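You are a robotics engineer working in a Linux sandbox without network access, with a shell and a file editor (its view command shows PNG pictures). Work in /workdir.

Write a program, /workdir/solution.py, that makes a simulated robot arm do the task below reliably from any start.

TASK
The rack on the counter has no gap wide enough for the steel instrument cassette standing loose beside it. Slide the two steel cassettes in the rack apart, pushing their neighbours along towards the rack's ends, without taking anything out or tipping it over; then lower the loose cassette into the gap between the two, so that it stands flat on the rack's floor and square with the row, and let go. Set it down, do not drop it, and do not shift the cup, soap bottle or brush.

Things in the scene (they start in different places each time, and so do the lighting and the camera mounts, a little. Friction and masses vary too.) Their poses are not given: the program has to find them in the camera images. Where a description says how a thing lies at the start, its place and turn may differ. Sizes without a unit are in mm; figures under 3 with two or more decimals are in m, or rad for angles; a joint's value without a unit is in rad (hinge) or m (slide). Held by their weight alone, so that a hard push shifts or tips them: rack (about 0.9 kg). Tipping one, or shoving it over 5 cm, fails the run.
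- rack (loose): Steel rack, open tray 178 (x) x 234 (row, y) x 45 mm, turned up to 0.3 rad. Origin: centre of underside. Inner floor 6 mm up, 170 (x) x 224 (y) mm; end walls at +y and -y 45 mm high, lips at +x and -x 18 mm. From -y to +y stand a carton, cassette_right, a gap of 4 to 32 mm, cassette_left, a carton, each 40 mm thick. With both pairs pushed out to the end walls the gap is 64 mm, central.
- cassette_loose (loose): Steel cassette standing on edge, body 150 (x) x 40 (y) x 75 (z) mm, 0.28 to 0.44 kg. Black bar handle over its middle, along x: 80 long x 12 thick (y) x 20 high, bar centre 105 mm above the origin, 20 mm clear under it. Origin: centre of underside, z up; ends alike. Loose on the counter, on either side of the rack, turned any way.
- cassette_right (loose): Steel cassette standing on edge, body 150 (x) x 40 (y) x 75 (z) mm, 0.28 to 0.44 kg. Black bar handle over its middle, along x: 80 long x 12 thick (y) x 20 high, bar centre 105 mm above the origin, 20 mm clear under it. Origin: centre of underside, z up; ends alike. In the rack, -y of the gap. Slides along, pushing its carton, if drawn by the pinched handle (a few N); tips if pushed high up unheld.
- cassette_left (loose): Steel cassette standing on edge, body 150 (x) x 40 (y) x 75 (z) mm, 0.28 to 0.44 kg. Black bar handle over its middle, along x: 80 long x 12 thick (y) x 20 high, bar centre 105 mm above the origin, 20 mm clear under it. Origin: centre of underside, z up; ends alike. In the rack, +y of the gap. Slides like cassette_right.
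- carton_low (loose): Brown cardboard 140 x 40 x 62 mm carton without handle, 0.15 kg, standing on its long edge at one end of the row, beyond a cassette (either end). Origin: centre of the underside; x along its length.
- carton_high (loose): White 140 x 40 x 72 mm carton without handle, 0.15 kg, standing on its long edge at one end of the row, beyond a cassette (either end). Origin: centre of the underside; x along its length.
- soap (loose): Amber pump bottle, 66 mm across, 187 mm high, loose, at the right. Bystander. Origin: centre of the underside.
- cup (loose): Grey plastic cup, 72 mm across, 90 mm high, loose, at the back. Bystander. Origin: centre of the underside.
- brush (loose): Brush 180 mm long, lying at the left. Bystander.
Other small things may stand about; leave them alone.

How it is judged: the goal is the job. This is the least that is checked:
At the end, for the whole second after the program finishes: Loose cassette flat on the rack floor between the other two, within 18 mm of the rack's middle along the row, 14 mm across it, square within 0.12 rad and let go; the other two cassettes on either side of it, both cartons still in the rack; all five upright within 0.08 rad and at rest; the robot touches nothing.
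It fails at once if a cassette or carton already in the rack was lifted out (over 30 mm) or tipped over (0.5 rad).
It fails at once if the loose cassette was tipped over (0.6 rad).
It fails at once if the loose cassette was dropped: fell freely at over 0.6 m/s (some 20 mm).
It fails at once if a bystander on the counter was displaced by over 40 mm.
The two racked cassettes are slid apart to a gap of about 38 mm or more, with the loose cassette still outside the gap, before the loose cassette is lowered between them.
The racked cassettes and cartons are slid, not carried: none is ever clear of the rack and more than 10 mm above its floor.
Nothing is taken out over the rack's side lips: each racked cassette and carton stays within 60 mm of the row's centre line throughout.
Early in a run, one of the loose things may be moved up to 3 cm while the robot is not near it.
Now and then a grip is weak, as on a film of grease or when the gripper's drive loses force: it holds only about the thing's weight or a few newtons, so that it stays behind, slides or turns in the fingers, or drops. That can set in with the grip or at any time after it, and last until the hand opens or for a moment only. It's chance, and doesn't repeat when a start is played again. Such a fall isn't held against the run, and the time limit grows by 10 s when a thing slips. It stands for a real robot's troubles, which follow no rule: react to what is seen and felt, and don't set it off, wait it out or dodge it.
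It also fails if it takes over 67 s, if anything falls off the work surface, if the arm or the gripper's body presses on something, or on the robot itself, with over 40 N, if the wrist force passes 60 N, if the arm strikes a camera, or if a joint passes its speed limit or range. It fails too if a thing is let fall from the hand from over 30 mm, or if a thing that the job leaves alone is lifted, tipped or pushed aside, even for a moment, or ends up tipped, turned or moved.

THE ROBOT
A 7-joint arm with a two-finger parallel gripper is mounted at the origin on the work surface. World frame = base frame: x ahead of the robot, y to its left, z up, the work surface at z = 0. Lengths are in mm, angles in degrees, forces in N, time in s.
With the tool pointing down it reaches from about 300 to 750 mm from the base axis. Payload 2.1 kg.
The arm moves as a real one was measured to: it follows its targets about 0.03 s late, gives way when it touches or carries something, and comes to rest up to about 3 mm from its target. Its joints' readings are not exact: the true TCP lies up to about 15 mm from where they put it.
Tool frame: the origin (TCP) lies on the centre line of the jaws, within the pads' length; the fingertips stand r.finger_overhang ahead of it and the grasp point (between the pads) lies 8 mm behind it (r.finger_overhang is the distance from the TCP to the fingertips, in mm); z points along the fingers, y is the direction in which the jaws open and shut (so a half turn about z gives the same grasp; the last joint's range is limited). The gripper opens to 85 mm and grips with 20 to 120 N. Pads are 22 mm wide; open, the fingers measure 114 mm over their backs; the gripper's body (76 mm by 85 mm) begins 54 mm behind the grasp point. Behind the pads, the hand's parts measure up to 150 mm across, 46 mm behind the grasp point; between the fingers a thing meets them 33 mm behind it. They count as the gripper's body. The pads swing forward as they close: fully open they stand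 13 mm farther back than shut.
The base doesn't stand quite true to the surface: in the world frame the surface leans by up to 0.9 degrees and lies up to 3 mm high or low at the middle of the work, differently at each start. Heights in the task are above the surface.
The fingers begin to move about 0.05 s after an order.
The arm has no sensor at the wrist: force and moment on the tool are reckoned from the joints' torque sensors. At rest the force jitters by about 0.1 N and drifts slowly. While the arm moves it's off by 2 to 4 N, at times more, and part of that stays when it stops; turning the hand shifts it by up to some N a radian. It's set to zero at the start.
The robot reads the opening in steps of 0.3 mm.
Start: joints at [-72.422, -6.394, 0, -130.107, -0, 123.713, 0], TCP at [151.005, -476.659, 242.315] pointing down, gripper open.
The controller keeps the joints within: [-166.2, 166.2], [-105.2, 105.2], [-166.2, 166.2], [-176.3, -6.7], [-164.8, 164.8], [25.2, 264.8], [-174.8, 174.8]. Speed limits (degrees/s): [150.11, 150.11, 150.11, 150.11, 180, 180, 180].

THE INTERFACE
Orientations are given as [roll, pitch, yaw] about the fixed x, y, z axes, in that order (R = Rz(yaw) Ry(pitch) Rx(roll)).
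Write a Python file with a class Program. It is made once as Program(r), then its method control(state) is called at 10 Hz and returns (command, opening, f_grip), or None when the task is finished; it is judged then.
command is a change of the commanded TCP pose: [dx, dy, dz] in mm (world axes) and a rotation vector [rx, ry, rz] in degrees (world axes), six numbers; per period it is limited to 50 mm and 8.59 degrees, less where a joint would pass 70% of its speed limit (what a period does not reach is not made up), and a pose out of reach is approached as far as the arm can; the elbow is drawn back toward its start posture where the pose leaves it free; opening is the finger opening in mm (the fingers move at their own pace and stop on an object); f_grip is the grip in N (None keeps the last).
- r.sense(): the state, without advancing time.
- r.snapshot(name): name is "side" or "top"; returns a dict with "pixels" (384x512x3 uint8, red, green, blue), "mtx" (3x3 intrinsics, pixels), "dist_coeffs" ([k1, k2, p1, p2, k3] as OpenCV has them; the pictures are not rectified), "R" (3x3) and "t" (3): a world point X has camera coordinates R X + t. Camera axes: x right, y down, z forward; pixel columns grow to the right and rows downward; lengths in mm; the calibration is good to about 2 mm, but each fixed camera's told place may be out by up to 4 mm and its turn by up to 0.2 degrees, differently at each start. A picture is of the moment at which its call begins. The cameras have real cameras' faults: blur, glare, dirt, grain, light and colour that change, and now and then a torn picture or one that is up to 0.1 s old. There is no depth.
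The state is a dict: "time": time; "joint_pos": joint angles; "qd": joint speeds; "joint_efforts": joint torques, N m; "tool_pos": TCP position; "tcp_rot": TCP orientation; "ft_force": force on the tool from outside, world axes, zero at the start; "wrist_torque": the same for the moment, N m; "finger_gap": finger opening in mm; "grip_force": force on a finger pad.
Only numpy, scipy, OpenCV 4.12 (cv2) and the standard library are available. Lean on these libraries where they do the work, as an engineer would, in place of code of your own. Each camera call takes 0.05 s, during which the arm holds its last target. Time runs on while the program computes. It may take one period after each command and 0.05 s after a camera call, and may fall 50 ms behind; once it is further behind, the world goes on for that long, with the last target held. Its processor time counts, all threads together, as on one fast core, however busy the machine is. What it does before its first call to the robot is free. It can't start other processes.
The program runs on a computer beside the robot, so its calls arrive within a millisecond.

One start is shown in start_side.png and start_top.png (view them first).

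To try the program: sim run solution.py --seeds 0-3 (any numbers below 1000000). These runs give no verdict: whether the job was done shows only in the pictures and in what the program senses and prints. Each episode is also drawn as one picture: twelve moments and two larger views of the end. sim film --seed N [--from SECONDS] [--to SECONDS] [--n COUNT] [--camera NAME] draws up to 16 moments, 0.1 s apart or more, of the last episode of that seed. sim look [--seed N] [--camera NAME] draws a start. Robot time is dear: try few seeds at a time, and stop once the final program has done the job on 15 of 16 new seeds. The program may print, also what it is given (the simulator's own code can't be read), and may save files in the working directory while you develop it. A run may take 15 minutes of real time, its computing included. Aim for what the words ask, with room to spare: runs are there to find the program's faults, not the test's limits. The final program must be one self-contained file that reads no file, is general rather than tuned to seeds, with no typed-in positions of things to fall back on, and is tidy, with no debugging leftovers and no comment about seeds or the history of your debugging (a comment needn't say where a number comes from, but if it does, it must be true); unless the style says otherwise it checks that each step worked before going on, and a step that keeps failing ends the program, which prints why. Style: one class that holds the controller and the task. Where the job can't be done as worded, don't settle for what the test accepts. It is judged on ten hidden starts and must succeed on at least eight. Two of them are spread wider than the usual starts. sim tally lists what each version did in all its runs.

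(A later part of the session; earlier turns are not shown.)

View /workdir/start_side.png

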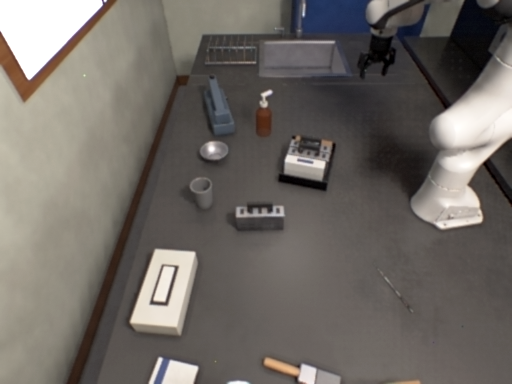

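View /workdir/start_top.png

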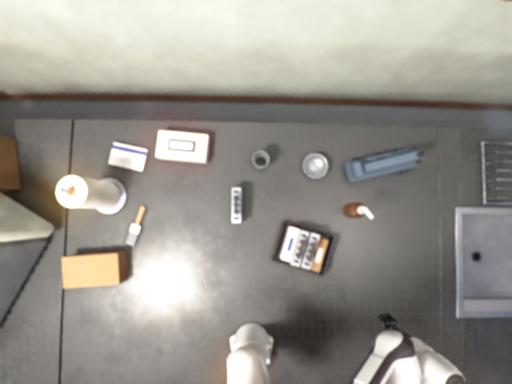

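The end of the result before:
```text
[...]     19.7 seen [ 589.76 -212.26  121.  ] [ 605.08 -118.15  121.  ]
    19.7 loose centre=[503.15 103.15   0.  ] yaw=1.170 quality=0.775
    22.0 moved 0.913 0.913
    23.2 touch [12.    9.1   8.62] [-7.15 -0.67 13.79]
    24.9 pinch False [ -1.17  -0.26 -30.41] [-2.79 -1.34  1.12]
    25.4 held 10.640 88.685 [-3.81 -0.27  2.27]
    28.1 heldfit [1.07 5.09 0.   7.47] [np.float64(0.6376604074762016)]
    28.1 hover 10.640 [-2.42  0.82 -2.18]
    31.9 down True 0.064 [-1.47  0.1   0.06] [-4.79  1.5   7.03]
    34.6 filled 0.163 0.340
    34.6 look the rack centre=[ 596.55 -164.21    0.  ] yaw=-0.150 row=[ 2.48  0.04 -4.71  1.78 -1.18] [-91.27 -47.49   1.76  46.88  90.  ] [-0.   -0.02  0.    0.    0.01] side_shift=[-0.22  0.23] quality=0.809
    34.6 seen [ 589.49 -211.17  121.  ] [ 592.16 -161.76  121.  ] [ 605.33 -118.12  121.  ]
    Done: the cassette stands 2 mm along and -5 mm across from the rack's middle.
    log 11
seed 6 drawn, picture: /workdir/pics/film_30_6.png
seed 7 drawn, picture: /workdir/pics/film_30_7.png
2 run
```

```bash
cd /workdir; python3 -c "
from vl import *
for n in (1,8,9):
  print(n)
  L=load(n)
  for s,c in L['st'][::9]: print('%.1f'%s['time'],s['tool_pos'].round(),s['joint_pos'].round())
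L=load(10);trace(L,27.3,29)
"; sim film --seed 3 --from 27.3 --to 28.8 --n 12
```

```text
1
0.0 [ 151. -476.  242.] [ -72.   -6.    0. -130.   -0.  124.    0.]
1.3 [ 210. -382.  242.] [ -66.  -21.    3. -146.    7.  130.   -7.]
2.2 [379. -97. 241.] [ -27.  -43.   14. -170.   32.  149.  -14.]
3.1 [543. 176. 236.] [  21.   -5.    7. -149.   47.  188.  -32.]
4.0 [583. 235. 238.] [  43.    6.  -10. -129.   94.  187.  -84.]
5.0 [595. 260. 235.] [  48.    9.  -14. -126.   94.  186.  -85.]
5.9 [526. 219. 209.] [ 128.   15.  -98. -144.   49.  171.  -32.]
6.8 [392. 167. 222.] [ 149.   45. -123. -154.   48.  131.  -19.]
8.7 [289. 128. 231.] [ 155.   58. -134. -159.   40.  107.  -11.]
9.6 [464. 173. 155.] [ 108.   19.  -88. -135.   26.  133.  -12.]
10.6 [463. 173. 140.] [ 101.   12.  -80. -137.   18.  137.   -6.]
11.5 [465. 174. 148.] [  88.    3.  -68. -137.    5.  138.    4.]
12.4 [464. 174. 130.] [  69.    5.  -48. -137.    5.  140.    4.]
13.3 [465. 173. 115.] [  55.    6.  -34. -138.    6.  143.    3.]
14.2 [469. 157. 115.] [  44.    5.  -25. -138.    4.  143.    3.]
15.1 [468. 159. 155.] [  37.    0.  -18. -137.    0.  137.    5.]
16.0 [448. 237. 147.] [  37.    3.   -9. -135.    1.  138.   14.]
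16.9 [447. 235. 143.] [  35.    3.   -7. -135.    1.  138.   14.]
17.8 [448. 235. 116.] [  33.    6.   -5. -136.    1.  142.   14.]
18.7 [443. 253. 116.] [  32.    7.   -3. -135.    1.  142.   16.]
19.6 [444. 257. 144.] [  32.    4.   -2. -134.    1.  138.   16.]
20.5 [396. 218. 184.] [  31.   -9.   -2. -143.   -0.  133.   20.]
22.3 [277. 124. 234.] [  26.  -44.   -2. -163.   -2.  119.   25.]
23.2 [471.  -9. 184.] [   7.   -7.   -8. -140.   -1.  133.   48.]
24.2 [589. -86. 155.] [   1.   16.   -9. -116.    3.  131.   65.]
25.1 [588. -85. 137.] [  -2.   17.   -6. -116.    3.  133.   65.]
26.0 [588. -86. 145.] [  -4.   16.   -5. -116.    2.  132.   66.]
26.9 [588. -86. 143.] [  -5.   16.   -3. -116.    1.  133.   66.]
27.8 [588. -86. 107.] [  -6.   20.   -2. -117.    1.  137.   66.]
28.7 [590. -86. 130.] [  -7.   18.   -2. -117.    1.  135.   66.]
29.6 [586. -79. 244.] [  -7.    9.   -1. -111.    0.  119.   65.]
30.5 [498. 123. 245.] [   5.   -4.    9. -127.    0.  123.   26.]
31.4 [459. 210. 245.] [  14.   -6.   11. -129.    1.  123.   10.]
32.6 [457. 211. 209.] [  17.   -3.    8. -132.    1.  129.   11.]
33.5 [457. 211. 148.] [  19.    2.    6. -135.   -0.  138.   11.]
34.4 [457. 211. 117.] [  21.    6.    4. -136.   -0.  142.   11.]
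35.3 [460. 212. 119.] [  22.    6.    3. -136.   -0.  142.   11.]
36.2 [450. 206. 166.] [  22.   -1.    2. -136.    0.  135.   12.]
37.1 [276. 125. 234.] [  22.  -44.    2. -163.    2.  119.   23.]
8
0.0 [ 151. -476.  242.] [ -72.   -6.    0. -130.   -0.  124.   -0.]
1.6 [ 297. -365.  241.] [ -59.  -20.    7. -148.   11.  141.   -7.]
2.5 [ 564. -154.  237.] [ -20.   -4.   11. -148.   31.  184.  -22.]
3.4 [ 627. -107.  236.] [  -8.    8.    9. -125.  107.  189. -100.]
4.5 [598. -32. 234.] [  24.    3.  -18. -129.  125.  185. -120.]
5.3 [392. 233. 235.] [  40.  -21.    5. -154.  121.  188. -111.]
6.5 [349. 261. 242.] [  75.  -24.  -18. -155.  114.  202.  -99.]
8.4 [291. 130. 242.] [ 101.  -30.  -59. -137.  148.  240. -120.]
9.3 [458. 174. 157.] [ 153.  -48. -109. -103.  131.  247. -107.]
10.3 [470. 177. 150.] [ 153.  -56. -104. -101.  122.  253. -102.]
11.2 [470. 177. 135.] [ 152.  -60. -102. -102.  118.  253. -100.]
12.1 [470. 177. 134.] [ 152.  -61. -101. -102.  117.  254.  -99.]
13.0 [470. 176. 112.] [ 152.  -64. -102. -103.  114.  254.  -97.]
13.9 [465. 157. 111.] [ 148.  -64. -101. -107.  113.  253.  -97.]
14.8 [464. 151. 132.] [ 146.  -64.  -98. -107.  114.  256.  -98.]
15.7 [483. 240. 142.] [ 163.  -66. -101.  -90.  114.  260.  -97.]
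16.6 [486. 236. 144.] [ 162.  -66. -101.  -90.  114.  260.  -98.]
17.5 [486. 235. 113.] [ 163.  -68. -103.  -91.  112.  258.  -97.]
18.4 [488. 243. 110.] [ 165.  -69. -103.  -89.  111.  259.  -97.]
19.3 [491. 254. 118.] [166. -72. -99. -87. 108. 262. -96.]
20.2 [490. 254. 170.] [166. -68. -98. -85. 113. 265. -98.]
21.1 [288. 122. 231.] [ 122.  -56.  -68. -140.  128.  257.  -95.]
23.0 [404.  22. 199.] [ 116.  -47.  -88. -122.  129.  250.  -90.]
23.9 [ 582. -106.  150.] [ 140.  -65. -113.  -67.  123.  260.  -74.]
24.9 [ 581. -107.  142.] [ 140.  -65. -114.  -68.  123.  260.  -72.]
25.8 [ 581. -107.  129.] [ 140.  -65. -115.  -69.  122.  258.  -71.]
26.7 [ 582. -107.  137.] [ 140.  -65. -114.  -68.  123.  259.  -72.]
27.6 [ 581. -106.   97.] [ 140.  -68. -116.  -70.  121.  256.  -71.]
28.5 [ 582. -107.  133.] [ 139.  -66. -114.  -68.  122.  259.  -71.]
29.4 [ 580. -100.  244.] [ 154.  -51. -142.  -54.  152.  264.  -89.]
30.3 [503. 135. 246.] [ 160.  -38. -125.  -84.  149.  254. -111.]
31.6 [474. 213. 245.] [ 164.  -43. -115.  -86.  141.  257. -115.]
32.5 [472. 213. 192.] [ 162.  -48. -113.  -92.  134.  252. -109.]
33.4 [472. 213. 136.] [ 160.  -57. -108.  -96.  123.  251. -102.]
34.2 [472. 213. 115.] [ 159.  -62. -106.  -98.  117.  253.  -99.]
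35.1 [472. 214. 103.] [ 159.  -65. -104.  -98.  114.  253.  -97.]
36.0 [471. 213. 151.] [ 157.  -63. -100.  -97.  116.  258.  -98.]
37.0 [357. 157. 209.] [ 135.  -53.  -82. -125.  125.  256.  -97.]
9
0.0 [ 151. -476.  242.] [ -72.   -6.    0. -130.   -0.  124.    0.]
1.6 [ 311. -328.  240.] [ -54.  -26.    7. -156.   15.  148.  -12.]
2.5 [ 482. -164.  235.] [ -18.  -16.    6. -162.   27.  186.  -21.]
3.6 [455. -15. 235.] [   2.  -27.    3. -172.   24.  185.  -20.]
4.5 [405. 231. 235.] [  31.  -25.    6. -170.   25.  186.  -18.]
5.6 [307. 114. 233.] [   2.  -46.   19. -164.   17.  125.    3.]
7.5 [425. 125. 192.] [  -3.  -13.   19. -145.    6.  133.   19.]
8.5 [546. 153. 151.] [   1.   12.   15. -122.   -4.  133.   33.]
9.4 [546. 154. 150.] [   5.   12.   10. -122.   -3.  134.   32.]
10.3 [546. 153. 133.] [   8.   14.    7. -122.   -2.  136.   31.]
11.2 [547. 153. 115.] [  11.   15.    5. -123.   -2.  138.   31.]
12.1 [541. 131. 114.] [  11.   14.    3. -125.   -1.  139.   28.]
13.0 [541. 129. 153.] [  11.   10.    2. -125.   -1.  134.   28.]
13.9 [561. 212. 147.] [  17.   17.    4. -115.   -1.  132.   35.]
14.8 [559. 209. 130.] [  18.   18.    3. -116.   -1.  134.   35.]
15.7 [560. 210. 115.] [  19.   20.    2. -116.   -1.  136.   35.]
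16.6 [564. 227. 115.] [  20.   21.    2. -114.   -1.  135.   36.]
17.5 [566. 231. 153.] [  21.   18.    1. -112.   -1.  130.   36.]
18.4 [405. 150. 204.] [  20.  -15.    0. -145.   -0.  130.   26.]
20.3 [310.  78. 230.] [  17.  -40.   -3. -161.   -2.  121.   18.]
21.2 [ 573. -110.  172.] [   3.   12.  -14. -118.    4.  131.   13.]
22.2 [ 653. -165.  153.] [ -5.  29. -10. -96.   6. 124.  15.]
23.1 [ 654. -166.  133.] [ -8.  30.  -7. -97.   4. 126.  16.]
24.0 [ 652. -165.  141.] [-10.  29.  -5. -97.   3. 126.  17.]
24.9 [ 652. -165.  102.] [-12.  32.  -3. -98.   2. 130.  17.]
25.8 [ 652. -165.  102.] [-12.  32.  -2. -98.   2. 130.  18.]
26.7 [ 652. -165.  144.] [-13.  29.  -2. -97.   1. 125.  18.]
27.6 [ 614. -136.  177.] [ -13.   20.    0. -106.    0.  125.   16.]
28.5 [345.  56. 224.] [   1.  -33.    8. -157.    5.  124.   10.]
30.5 [330.  65. 224.] [   5.  -36.    7. -159.    5.  124.   12.]
31.4 [ 599. -122.  164.] [  -8.   17.   -4. -112.    1.  129.   17.]
32.5 [ 654. -158.  148.] [-11.  29.  -3. -96.   2. 125.  19.]
33.4 [ 654. -158.  132.] [-12.  30.  -2. -97.   2. 127.  19.]
34.3 [ 653. -158.  131.] [-12.  30.  -2. -97.   1. 127.  20.]
35.2 [ 654. -159.  103.] [-13.  32.  -1. -98.   1. 130.  20.]
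36.1 [ 654. -158.  181.] [-13.  26.  -1. -95.   1. 121.  20.]
37.0 [ 644. -119.  252.] [-11.  20.   1. -94.  -0. 114.  21.]
37.9 [567. 136. 251.] [   4.    7.   10. -112.   -1.  119.   31.]
39.1 [549. 184. 249.] [  10.    7.    9. -113.   -1.  120.   33.]
40.0 [549. 184. 192.] [  12.   10.    7. -117.   -1.  127.   33.]
40.9 [549. 184. 139.] [  14.   15.    4. -120.   -1.  134.   33.]
41.8 [549. 184. 124.] [  15.   16.    3. -120.   -1.  136.   33.]
42.7 [550. 184. 111.] [  16.   17.    2. -121.   -1.  138.   33.]
43.6 [551. 184. 160.] [  17.   13.    2. -119.   -1.  132.   33.]
44.5 [378. 124. 212.] [  17.  -22.    1. -150.    0.  128.   22.]
27.4 [485.48 197.98 246.73] [-0.46 -1.01 -5.61] [ 0.13 -0.05 -0.  ] 10.6 88.6 [ 0.91 -7.82  0.  ]
27.5 [486.21 192.96 245.72] [ 0.61  2.25 -5.75] [ 0.26 -0.05 -0.02] 10.6 88.3 [  1.5  -12.79   0.  ]
27.6 [487.87 181.66 245.57] [-0.59  0.95 -5.72] [ 0.22 -0.06 -0.02] 11.5 29.8 [ -0.    -0.   -17.54]
27.7 [488.55 170.59 240.39] [ 0.22 -3.98 -0.08] [-0.46 -0.16 -0.01] 10.4 91.6 [ -0.    -0.   -42.34]
27.8 [485.91 172.9  210.72] [-0.9  -1.95  2.55] [-0.07 -0.01 -0.03] 10.4 91.7 [ -0.    -0.   -42.34]
27.9 [483.52 177.05 156.05] [ 0.81 -1.22 -4.83] [ 0.07 -0.09  0.05] 10.4 91.6 [ -0.    -0.   -17.54]
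28.0 [484.98 176.29 114.97] [ -1.93  -0.28 -11.72] [ 0.07  0.04 -0.05] 10.4 91.6 [-0.  -0.  -3.2]
28.1 [488.85 175.92 113.43] [-1.78 -1.03 -9.2 ] [ 0.11 -0.02 -0.09] 10.4 91.6 [-0.  -0.  -3.2]
28.2 [489.16 176.2  125.53] [ 1.05  0.1  -2.7 ] [ 0.17 -0.12  0.03] 10.4 91.6 [0. 0. 0.]
28.3 [486.78 175.81 124.62] [ 1.56 -1.18 -2.92] [ 0.07 -0.13  0.08] 16.2 0.0 [0. 0. 0.]
28.4 [487.05 175.81 120.94] [ 0.85 -1.63 -1.24] [-0.09 -0.11  0.04] 31.1 0.0 [0. 0. 0.]
28.5 [487.76 175.82 121.04] [ 0.41  0.07 -2.1 ] [ 0.11 -0.07  0.02] 36.1 0.0 [0.   0.   4.01]
28.6 [488.6  176.25 122.85] [ 0.71 -1.01 -3.32] [ 0.08 -0.1   0.02] 36.1 0.0 [ 0.   0.  10.5]
28.7 [488.89 176.26 129.69] [-0.29  0.02 -3.32] [ 0.11 -0.03 -0.01] 36.1 0.0 [ 0.    0.   12.98]
28.8 [489.33 176.08 144.08] [ 0.    1.42 -3.68] [ 0.25 -0.04 -0.01] 36.1 0.0 [ 0.   0.  10.5]
28.9 [488.9  175.77 158.94] [ 0.62 -2.02 -2.64] [ 0.05 -0.08  0.03] 36.1 0.0 [0.   0.   4.01]
29.0 [488.14 175.64 165.91] [-0.34 -2.29 -1.42] [-0.01 -0.   -0.  ] 36.1 0.0 [0. 0. 0.]
picture: /workdir/pics/part_0_3.png
```

```bash
cd /workdir; python3 - <<'E'
def rep(s,a,b):
    assert s.count(a)==1,a
    return s.replace(a,b)
def span(s,a,b,new):
    i=s.index(a);j=s.index(b,i);return s[:i]+new+s[j:]
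s=open('part1.py').read()
s=rep(s,'''    cost[(reach < 450) | (reach > 660) | (abs(PLAN_GROUND[..., 1]) > 280)] = np.inf''',
'''    # With the hand tilted, the elbow is at its limit nearer in and the arm is singular farther out.
    cost[(reach < 445) | (reach > 505) | (abs(PLAN_GROUND[..., 1]) > 320)] = np.inf''')
open('part1.py','w').write(s)
s=open('part2.py').read()
s=span(s,'    def glide','    def rise','''    def glide(self, shift, spin=ZERO, speed=SPEED, haste=1, bulge=ZERO, stop=None):
        """Move by shift and spin with a smooth start and end, off the straight line by bulge
        at the middle. Returns True if stop() cut it short."""
        length, angle = np.linalg.norm(shift), np.linalg.norm(spin)
        seconds = max(np.pi / 2 * max(length / speed, angle / SPIN), np.sqrt(length / (250 * haste)))
        done = (1 - np.cos(np.linspace(0, np.pi, int(seconds / PERIOD) + 2))) / 2
        for share, aside in zip(np.diff(done), np.diff(4 * done * (1 - done))):
            if stop and stop():
                return True
            yield self.command(share * shift + aside * bulge, share * spin)
        return False

    def move(self, position, rotation, within, arc=False):
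        """Move through free space to a pose, as the joints measure it, and check the arrival.
        An arc keeps the hand's distance from the base on the way."""
        for _ in range(4):
            ends = np.array([self.position, position]) * LEVEL
            middle = ends.mean(0)
            bulge = middle * (np.linalg.norm(ends, axis=1).mean() / np.linalg.norm(middle) - 1)
            yield from self.glide(position - self.position, self.spin_to(rotation), bulge=arc * bulge)
            yield from self.wait(1 if within > 3 else 2)
            miss = max(np.linalg.norm(position - self.position), 100 * np.linalg.norm(self.spin_to(rotation)))
            if miss < within:
                return
        if miss > within + 3:
            raise RuntimeError(f"the arm does not reach {position.round()}")

''')
s=rep(s,'    def command(','''    def spin_to(self, rotation):
        return (rotation * self.rotation.inv()).as_rotvec()

    def command(''')
s=rep(s,'shift=(0, 0, 0), spin=(0, 0, 0)','shift=ZERO, spin=ZERO')
s=rep(s,'PERIOD = 0.1\n','PERIOD = 0.1\nZERO, LEVEL = np.zeros(3), 1 - UP\n')
s=rep(s,'''            yield from self.move(spot, Rotation.from_euler("xyz", [np.pi, -tilt, bearing]), within=20)''','''            yield from self.move(spot, Rotation.from_euler("xyz", [np.pi, -tilt, bearing]), 20, arc=True)''')
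s=rep(s,'np.radians(40)','np.radians(39)')
s=span(s,'    def creep','    def set_fingers','''    def creep(self, distance, speed, limit=TOUCH_FORCE, stop=None, free=None):
        """Go down by at most distance. Returns True if stop() cut it short or something kept
        pushing back with more than limit; free is the force reading out of contact."""
        free = self.lift_force if free is None else free
        count = int(np.ceil(distance / (speed * PERIOD)))
        for step in [distance / max(count, 1)] * count + [0]:
            yield self.command(-step * UP)
            if self.lift_force - free > limit:
                yield self.command()
                if self.lift_force - free > 0.7 * limit:
                    return True
            if stop and stop():
                return True
        return False

''')
s=rep(s,'    def spin_to','''    @property
    def lift_force(self):
        return self.state["ft_force"][2]

    def spin_to''')
s=span(s,'    def pinch','    def let_go','''    def pinch(self, top, yaw, opening, depth, force):
        """Lower the open fingers over a handle and shut them; if a finger lands on a handle,
        try a little to either side. Returns whether they hold it."""
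        self.opening = opening
        for aside in (0, -8, 8):
            yield from self.move(self.above(top, 9) + aside * turn(yaw)[:, 1], pointing_down(yaw), 1.5)
            yield from self.fingers_still()
            blocked = yield from self.creep(self.position[2] - self.above(top, -depth)[2], 45, 8)
            short = self.position[2] - self.above(top, -depth)[2]
            DEBUG("pinch", blocked, self.position - self.above(top, 0), self.state["ft_force"])
            if not blocked or short < 6:
                yield from self.set_fingers(0, force)
                DEBUG("held", self.state["finger_gap"], self.state["grip_force"], self.state["ft_force"])
                return not self.lost()
            yield from self.glide((depth + 9 - short) * UP)
            yield from self.wait(1)
        return False

    def regrip(self, force, sink=0.0):
        """Open the fingers around a standing cassette's handle, go down by sink and shut them again."""
        yield from self.set_fingers(28)
        yield from self.creep(sink, 45, 8)
        yield from self.set_fingers(0, force)

''')
s=span(s,'            for _ in range(30):','            DEBUG("slid"','''            regrips = 0
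            for _ in range(30):
                to_go = distance - (self.position - start) @ outward
                push = (free - self.state["ft_force"]) @ outward
                if to_go < 0.7 or push > 12 or self.lost() or regrips == TRIES:
                    break
                if self.slipping():
                    regrips += 1
                    yield from self.regrip(SLIDE_FORCE)
                else:
                    yield self.command(outward * np.clip(0.4 * to_go, 0.6, 3.0))
''')
s=span(s,'        if not self.touches:','        # The inner','''        top = handle_in(rack, *rack.row[short[0], :2])
        outline = moved(patch((0, 0, 60), (150, 200), RACK), turn(rack.yaw), rack.centre)[0]
        if not (yield from self.touch_handle(top, rack.yaw, outline)):
            return
''')
s=rep(s,'np.clip(gap_of(rack) + 40 - FINGER_THICK, 28, 46)','np.clip(gap_of(rack) + 40 - FINGER_THICK, 30, 48)')
s=span(s,'    def put_down','    def set_in_gap','''    def put_down(self, height, free):
        """Bring a slipping cassette down from that height at once, before it can fall far."""
        leeway = CARRY_DEPTH + 5       # it may hang lower by as much as the fingers reach over the handle
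        if height > leeway + 10:
            yield from self.glide((leeway - height) * UP, speed=400, haste=2.2, stop=self.lost)
            height = leeway
        if not self.lost():
            yield from self.creep(height + 4, 35, 8, self.lost, free)

    def carry(self, rack, hover):
        """Lift the pinched cassette and bring it to hover over the gap. If the grip weakens where
        it can stand, it is put down there and gripped afresh. Returns whether it arrived in the hand."""
        def must_put_down():
            over_rack = abs((self.position - hover) @ turn(rack.yaw))[:2] < (180, 210)
            return self.lost() or (self.slipping() and not over_rack.all())

        for _ in range(TRIES + 1):
            rest, free = self.ordered_rise, self.lift_force
            yield from self.glide((hover[2] - self.position[2]) * UP, speed=230, stop=self.slipping)
            if not self.slipping() and not (yield from self.glide(
                    (hover - self.position) * LEVEL, self.spin_to(pointing_down(rack.yaw)), 330, stop=must_put_down)):
                yield from self.wait(2)
                return not self.lost()
            DEBUG("putdown", self.ordered_rise - rest, self.state["finger_gap"], self.state["grip_force"])
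            yield from self.put_down(self.ordered_rise - rest, free - 3)
            DEBUG("put", self.ordered_rise - rest, self.state["finger_gap"], self.state["grip_force"])
            if self.lost():
                return False
            yield from self.regrip(CARRY_FORCE, max(self.ordered_rise - rest, 0))
        return False

''')
s=rep(s,'''(aim - self.position) * (1, 1, 0),
                                  (pointing_down(rack.yaw) * self.rotation.inv()).as_rotvec())''','''(aim - self.position) * LEVEL, self.spin_to(pointing_down(rack.yaw)))''')
open('part2.py','w').write(s)
s=open('part1.py').read();s=rep(s,'FINGER_THICK = 14.5','FINGER_THICK = 12.0     # near the tips');open('part1.py','w').write(s)
s=open('dbg.py').read().replace("print('log', n)","q = np.array([x[0]['joint_pos'] for x in _L['st']]); print('log', n, q.min(0).round(), q.max(0).round())");open('dbg.py','w').write(s)
E
cat part1.py part2.py dbg.py > dev.py; sim run dev.py --seeds 8-13 | grep -v -e ' moved ' -e ' held ' -e drawn -e printed
```

```text
seed 8: ran (35.69 s, 2.24 s of it while the program computed)
  peaks (forces smoothed over 0.04 s; joint_speed as a share of its limit): {'wrist_N': 6.84, 'joint_speed': 0.71}
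    2.6 hand [-11.15   1.13   0.  ] 0.752 [ 472.5 -122.5  235. ]
    4.8 hand [ -6.08 -10.95   0.  ] 0.667 [378. 301. 235.]
    6.0 look the rack centre=[421.35 132.63   0.  ] yaw=0.191 row=[-3.56 -3.36 -4.11 -6.82] [-80.25 -36.2   30.1   72.8 ] [-0.01 -0.01 -0.01 -0.  ] side_shift=[ 0.42 -1.23] quality=0.673
    6.0 seen [424.93  96.45 121.  ] [411.59 161.4  121.  ]
    9.2 touch [10.49  4.97  6.31] [6.24 0.93 3.84]
    10.8 pinch False [ -1.22  -0.14 -24.16] [ 6.75  2.49 -0.39]
    12.0 slid 14.800 0.569 0.566 [  2.87 -13.94  -0.07] 10.640 expect [427.64  82.48 121.  ]
    14.7 pinch False [ -0.06   0.26 -24.76] [6.63 0.8  0.29]
    16.2 slid 20.903 0.174 4.717 [-4.58 20.23  0.16] 10.920 expect [407.65 181.75 121.  ]
    18.2 look the rack centre=[420.75 134.43   0.  ] yaw=0.192 row=[-3.3  -2.75 -4.4  -6.68] [-88.91 -46.08  49.47  90.82] [-0.01 -0.01 -0.01 -0.01] side_shift=[ 0.52 -1.14] quality=0.710
    18.2 seen [426.83  88.68 121.  ] [407.01 182.16 121.  ]
    18.2 loose centre=[ 594.58 -122.59    0.  ] yaw=1.489 quality=0.764
    22.6 touch [11.72  0.55  7.42] [6.57 7.91 5.29]
    24.3 pinch False [ -1.16   0.22 -30.3 ] [6.86 8.7  0.19]
    27.7 heldfit [6.83 3.93 0.04 6.44] [np.float64(0.6914537638024756)]
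    27.7 hover 10.640 [ 7.11  2.05 -3.63]
    31.6 down True 0.171 [-2.43 -0.49  0.17] [4.34 1.44 5.23]
    33.8 filled 0.114 0.319
    33.8 look the rack centre=[421.21 135.46   0.  ] yaw=0.191 row=[-4.14 -3.33  2.62 -4.99 -7.57] [-89.49 -47.15   2.01  48.92  89.97] [-0.01 -0.01  0.01 -0.01 -0.01] side_shift=[ 0.53 -1.22] quality=0.687
    33.8 seen [426.91  88.54 121.  ] [423.4  137.93 121.  ] [407.   182.54 121.  ]
    Done: the cassette stands 2 mm along and 3 mm across from the rack's middle.
    log 14 [ -72.  -47.  -27. -169.   -7.  117. -102.] [  44.   24.   23. -104.   33.  189.   18.]
seed 9: ran (36.23 s, 1.88 s of it while the program computed)
  peaks (forces smoothed over 0.04 s; joint_speed as a share of its limit): {'wrist_N': 7.76, 'joint_speed': 0.54}
    3.3 hand [-3.56 -2.63  0.  ] 0.794 [441. 119. 235.]
    4.2 hand [-3.7  -3.73  0.  ] 0.791 [483. 147. 235.]
    5.6 look the rack centre=[490.58 -79.72   0.  ] yaw=0.175 row=[-0.62 -0.55  2.64  5.12] [-76.38 -30.06  36.22  79.9 ] [-0. -0.  0.  0.] side_shift=[1.03 1.8 ] quality=0.786
    5.6 seen [ 495.27 -109.42  121.  ] [486.88 -43.59 121.  ]
    8.7 touch [4.67 0.14 7.32] [-4.68  4.78  7.45]
    10.3 pinch False [ -1.13   0.49 -24.21] [-1.5   2.24 -1.75]
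    12.4 slid 20.938 0.328 0.558 [  3.24 -20.36   0.87] 10.640 expect [ 498.85 -129.71  121.  ]
    15.4 pinch False [ -0.2    0.8  -24.87] [-2.01  3.68 -0.35]
    17.6 slid 14.775 0.571 6.540 [-2.06 14.06  0.2 ] 10.920 expect [484.41 -29.6  121.  ]
    19.7 look the rack centre=[489.7  -78.72   0.  ] yaw=0.171 row=[-0.08 -0.44  2.46  5.23] [-91.71 -47.92  50.6   93.13] [-0.01 -0.01  0.   -0.  ] side_shift=[0.81 1.74] quality=0.775
    19.7 seen [ 497.45 -126.02  121.  ] [483.5  -28.44 121.  ]
    19.7 loose centre=[651.32 161.36   0.  ] yaw=-0.832 quality=0.746
    23.8 touch [4.21 2.16 6.04] [-2.58 -0.29  5.71]
    25.5 pinch False [ -1.25  -0.27 -30.57] [ 0.06 -0.35 -1.16]
    28.7 heldfit [5.29 9.25 0.03 4.71] [np.float64(0.6536436285113909)]
    28.7 hover 10.360 [-1.08  2.21 -4.9 ]
    32.4 down True 3.787 [-2.55 -0.72  3.79] [-2.23  2.98  0.6 ]
    34.4 filled 0.315 0.515
    34.4 look the rack centre=[490.02 -78.13   0.  ] yaw=0.181 row=[-0.25 -0.85  0.03  2.71  5.75] [-91.94 -48.33   2.54  50.66  92.71] [-0.01 -0.01 -0.01  0.    0.  ] side_shift=[0.82 1.71] quality=0.685
    34.4 seen [ 497.87 -125.83  121.  ] [489.59 -75.62 121.  ] [483.58 -27.81 121.  ]
    Done: the cassette stands 3 mm along and 0 mm across from the rack's middle.
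    log 16 [ -72.  -45.   -6. -166.   -6.  112.  -31.] [ 13.  33.  23. -89.  41. 181.  65.]
seed 10: ran (35.76 s, 2.01 s of it while the program computed)
  peaks (forces smoothed over 0.04 s; joint_speed as a share of its limit): {'wrist_N': 6.94, 'joint_speed': 0.62}
    2.7 hand [-9.72  0.41  0.  ] 0.778 [ 486.5 -108.5  235. ]
    4.3 hand [-6.44 -6.6   0.  ] 0.772 [416.5 185.5 235. ]
    5.5 look the rack centre=[562.38 160.98   0.  ] yaw=-0.200 row=[3.9  1.88 0.99 4.06] [-70.59 -26.22  32.87  75.64] [-0.   -0.01 -0.   -0.01] side_shift=[1.3 1.3] quality=0.760
    5.5 seen [559.   134.91 121.  ] [569.89 193.   121.  ]
    8.6 touch [9.03 3.57 9.93] [-2.85 -2.31  6.42]
    10.4 pinch False [ -0.36   0.22 -25.18] [-1.46 -0.67 -0.05]
    12.0 slid 24.776 0.526 4.488 [ -4.66 -23.8   -0.26] 10.920 expect [554.18 111.14 121.  ]
    14.9 pinch False [ -0.83  -0.43 -25.  ] [-0.82 -1.83  0.15]
    16.2 slid 18.126 0.615 2.493 [ 2.72 17.31  0.21] 10.920 expect [573.37 210.16 121.  ]
    18.5 look the rack centre=[562.64 159.55   0.  ] yaw=-0.199 row=[2.99 1.69 0.04 3.62] [-91.02 -48.46  51.01  92.86] [-0.   -0.01 -0.   -0.  ] side_shift=[1.37 1.47] quality=0.750
    18.5 seen [554.74 111.71 121.  ] [572.75 209.55 121.  ]
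    18.5 loose centre=[ 619.08 -128.82    0.  ] yaw=-0.801 quality=0.853
    22.6 touch [10.15  0.3   8.6 ] [-1.79 -1.05  7.97]
    24.4 pinch False [ -1.25   0.22 -30.67] [-1.57 -1.35  0.73]
    27.6 heldfit [5.61 0.82 0.01 6.69] [np.float64(0.7761467131881232)]
    27.6 hover 10.640 [ 0.13 -2.44 -1.98]
    31.5 down True 0.225 [-3.9   0.48  0.22] [-1.71 -1.94  2.92]
    34.0 filled 0.287 0.393
    34.0 look the rack centre=[562.61 159.54   0.  ] yaw=-0.198 row=[ 3.28  1.93 -0.01  0.22  3.88] [-90.83 -48.35   1.36  51.24  92.7 ] [-0.   -0.01  0.   -0.   -0.  ] side_shift=[1.43 1.49] quality=0.713
    34.0 seen [554.98 111.75 121.  ] [562.87 160.87 121.  ] [572.91 209.73 121.  ]
    Done: the cassette stands 1 mm along and -0 mm across from the rack's middle.
    log 15 [ -72.  -46.  -11. -168.   -6.  115.  -21.] [ 19.  27.  22. -98.  30. 176.  34.]
seed 11: ran (35.21 s, 2.06 s of it while the program computed)
  peaks (forces smoothed over 0.04 s; joint_speed as a share of its limit): {'wrist_N': 9.69, 'joint_speed': 0.64}
    2.5 hand [-12.77   2.61   0.  ] 0.617 [ 465.5 -175.   235. ]
    4.3 hand [-12.66  -6.42   0.  ] 0.770 [413. 168. 235.]
    5.5 look the rack centre=[499.93  37.48   0.  ] yaw=-0.285 row=[ 2.67  1.32 -1.51 -5.38] [-79.12 -33.92  22.36  65.85] [-0. -0. -0.  0.] side_shift=[-1.38  0.72] quality=0.551
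    5.5 seen [491.67   4.55 121.  ] [504.75  59.37 121.  ]
    9.0 touch [13.6   1.79  2.85] [-1.1  -0.89  8.87]
    10.6 pinch False [ -1.22   0.7  -24.25] [ 2.11 -0.76  0.66]
    11.8 slid 17.075 0.459 4.468 [ -4.24 -16.07   0.01] 10.640 expect [487.   -11.39 121.  ]
    14.4 pinch False [  0.02   0.61 -24.61] [ 0.72 -1.23  1.73]
    16.2 slid 28.642 0.277 4.564 [ 7.53 27.35  0.17] 10.920 expect [512.72  86.59 121.  ]
    18.6 look the rack centre=[497.23  38.82   0.  ] yaw=-0.288 row=[ 3.44  3.57 -0.23 -2.14] [-91.58 -47.54  51.17  92.78] [-0.01 -0.01 -0.    0.  ] side_shift=[-1.64  0.56] quality=0.657
    18.6 seen [487.14  -7.77 121.  ] [511.56  87.94 121.  ]
    18.6 loose centre=[ 454.32 -151.      0.  ] yaw=0.121 quality=0.523
    22.2 touch [13.16 -1.78  3.2 ] [-0.64  0.88 11.5 ]
    24.3 pinch False [ -0.81  -0.52 -30.97] [1.21 0.96 2.16]
    27.1 heldfit [ 3.44  3.27 -0.    6.73] [np.float64(0.6756141990849482)]
    27.1 hover 10.640 [ 2.31 -0.38 -1.2 ]
    30.9 down True -0.540 [-3.6   0.82 -0.54] [0.08 0.48 5.16]
    33.4 filled 0.427 0.649
    33.4 look the rack centre=[502.77  36.91   0.  ] yaw=-0.292 row=[ 0.47  0.34 -6.36 -4.04 -6.36] [-91.36 -46.39   2.12  50.67  92.57] [-0.01 -0.01  0.   -0.    0.  ] side_shift=[-1.01  0.93] quality=0.572
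    33.4 seen [489.75  -7.62 121.  ] [497.28  40.77 121.  ] [513.46  86.6  121.  ]
    Done: the cassette stands 2 mm along and -6 mm across from the rack's middle.
    log 13 [ -72.  -47.  -16. -171.   -6.  118.  -26.] [  17.   11.   17. -127.   30.  184.   27.]
seed 12: ran (37.38 s, 1.93 s of it while the program computed)
  peaks (forces smoothed over 0.04 s; joint_speed as a share of its limit): {'wrist_N': 10.08, 'joint_speed': 0.56}
    2.0 hand [-8.37 12.4   0.  ] 0.630 [ 374.5 -273.   235. ]
    4.4 hand [-6.49 -5.56  0.  ] 0.701 [409.5 241.5 235. ]
    6.1 look the rack centre=[ 523.86 -191.1     0.  ] yaw=-0.180 row=[ 7.12  3.89 -0.4   4.2 ] [-81.61 -38.23  26.35  68.85] [-0.01 -0.01 -0.   -0.01] side_shift=[-0.37 -0.26] quality=0.751
    6.1 seen [ 520.83 -229.41  121.  ] [ 528.2  -165.11  121.  ]
    9.2 touch [10.45 -6.92  9.26] [-2.21  0.43  8.15]
    10.8 pinch False [ -1.21   0.39 -24.26] [-2.31 -1.7   1.36]
    12.1 slid 12.771 0.062 4.781 [ -3.14 -12.35   0.14] 10.640 expect [ 518.55 -241.91  121.  ]
    15.1 pinch False [ -0.44   0.31 -25.  ] [-0.96 -2.41  0.11]
    16.8 slid 24.653 0.140 3.518 [ 4.89 24.03 -0.26] 10.920 expect [ 532.6 -141.   121. ]
    19.0 look the rack centre=[ 524.01 -190.29    0.  ] yaw=-0.183 row=[ 6.47  3.55 -0.06  3.96] [-93.11 -51.3   47.97  89.37] [-0.01 -0.01 -0.01 -0.01] side_shift=[-0.29 -0.45] quality=0.732
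    19.0 seen [ 518.16 -241.39  121.  ] [ 532.67 -143.11  121.  ]
    19.0 loose centre=[500.31 242.82   0.  ] yaw=1.316 quality=0.808
    23.4 touch [8.24 3.43 5.06] [-2.53 -1.81 10.97]
    25.4 pinch False [ -0.57  -0.29 -30.89] [-1.19  0.4  -0.91]
    29.4 heldfit [ 3.2  -2.92  0.01  5.8 ] [np.float64(0.7603953211647927)]
    29.4 hover 10.640 [-2.87 -0.13 -3.76]
    33.0 down True -0.119 [-2.01  0.91 -0.12] [-3.98 -0.35  2.82]
    35.5 filled 0.196 0.396
    35.5 look the rack centre=[ 523.9  -190.33    0.  ] yaw=-0.188 row=[ 7.07  3.86 -2.44 -0.68  3.71] [-93.03 -51.97  -1.04  49.56  90.17] [-0.   -0.01 -0.01 -0.01 -0.01] side_shift=[-0.28 -0.76] quality=0.773
    35.5 seen [ 517.95 -242.1   121.  ] [ 521.31 -190.89  121.  ] [ 532.52 -141.51  121.  ]
    Done: the cassette stands -1 mm along and -2 mm across from the rack's middle.
    log 17 [ -72.  -51.  -16. -173.   -3.  119.  -49.] [  31.   17.   12. -116.   24.  187.    0.]
seed 13: ran (36.73 s, 1.88 s of it while the program computed)
  peaks (forces smoothed over 0.04 s; joint_speed as a share of its limit): {'wrist_N': 11.32, 'joint_speed': 0.56}
    2.2 hand [-7.44  5.22  0.  ] 0.729 [ 402.5 -203.   235. ]
    4.0 hand [-7.84 -5.24  0.  ] 0.620 [416.5 157.5 235. ]
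    5.5 look the rack centre=[ 546.87 -210.03    0.  ] yaw=-0.124 row=[-2.68  2.55  0.14  3.67] [-78.79 -34.32  29.58  73.35] [-0.   -0.01 -0.01 -0.01] side_shift=[ 1.29 -0.3 ] quality=0.845
    5.5 seen [ 545.15 -244.41  121.  ] [ 550.68 -180.7   121.  ]
    8.8 touch [ 8.89 -3.29  7.25] [ 0.35 -1.78  9.02]
    10.4 pinch False [ -1.1    0.52 -24.61] [ 1.54 -1.61  1.57]
    12.5 slid 16.680 0.005 3.405 [ -2.26 -16.52   0.73] 10.640 expect [ 543.08 -260.95  121.  ]
    15.5 pinch False [ -0.37   0.24 -25.  ] [ 1.47 -1.64  0.26]
    17.1 slid 21.418 0.336 5.490 [ 2.88 20.89  0.12] 10.920 expect [ 553.29 -159.78  121.  ]
    19.3 look the rack centre=[ 547.02 -207.28    0.  ] yaw=-0.123 row=[-2.77  2.37  0.57  3.36] [-89.38 -45.43  47.73  88.04] [-0.01 -0.01 -0.01 -0.01] side_shift=[ 1.24 -0.29] quality=0.827
    19.3 seen [ 543.79 -252.65  121.  ] [ 553.45 -159.98  121.  ]
    19.3 loose centre=[526.92  69.44   0.  ] yaw=-0.331 quality=0.830
    23.1 touch [9.53 1.64 7.63] [ 0.26 -0.01 12.6 ]
    25.2 pinch False [ -0.66   0.21 -30.98] [ 2.46 -2.05  1.51]
    28.4 heldfit [4.51 9.81 0.   4.3 ] [np.float64(0.41082192095853587)]
    28.4 hover 10.640 [ 1.33 -1.18 -3.3 ]
    32.4 down True -1.206 [-4.6   1.06 -1.21] [ 2.99 -0.57  2.94]
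    34.9 filled 0.130 0.330
    34.9 look the rack centre=[ 547.5  -206.46    0.  ] yaw=-0.122 row=[-3.37  1.88 -3.2   0.09  3.3 ] [-90.26 -46.28   0.59  46.35  87.51] [-0.01 -0.01 -0.01 -0.01 -0.01] side_shift=[ 1.29 -0.43] quality=0.870
    34.9 seen [ 543.73 -252.62  121.  ] [ 544.39 -205.48  121.  ] [ 553.22 -160.46  121.  ]
    Done: the cassette stands 1 mm along and -3 mm across from the rack's middle.
    log 18 [ -72.  -49.  -10. -171.   -3.  119.  -24.] [  11.   22.   17. -110.   32.  175.   28.]
6 run
```

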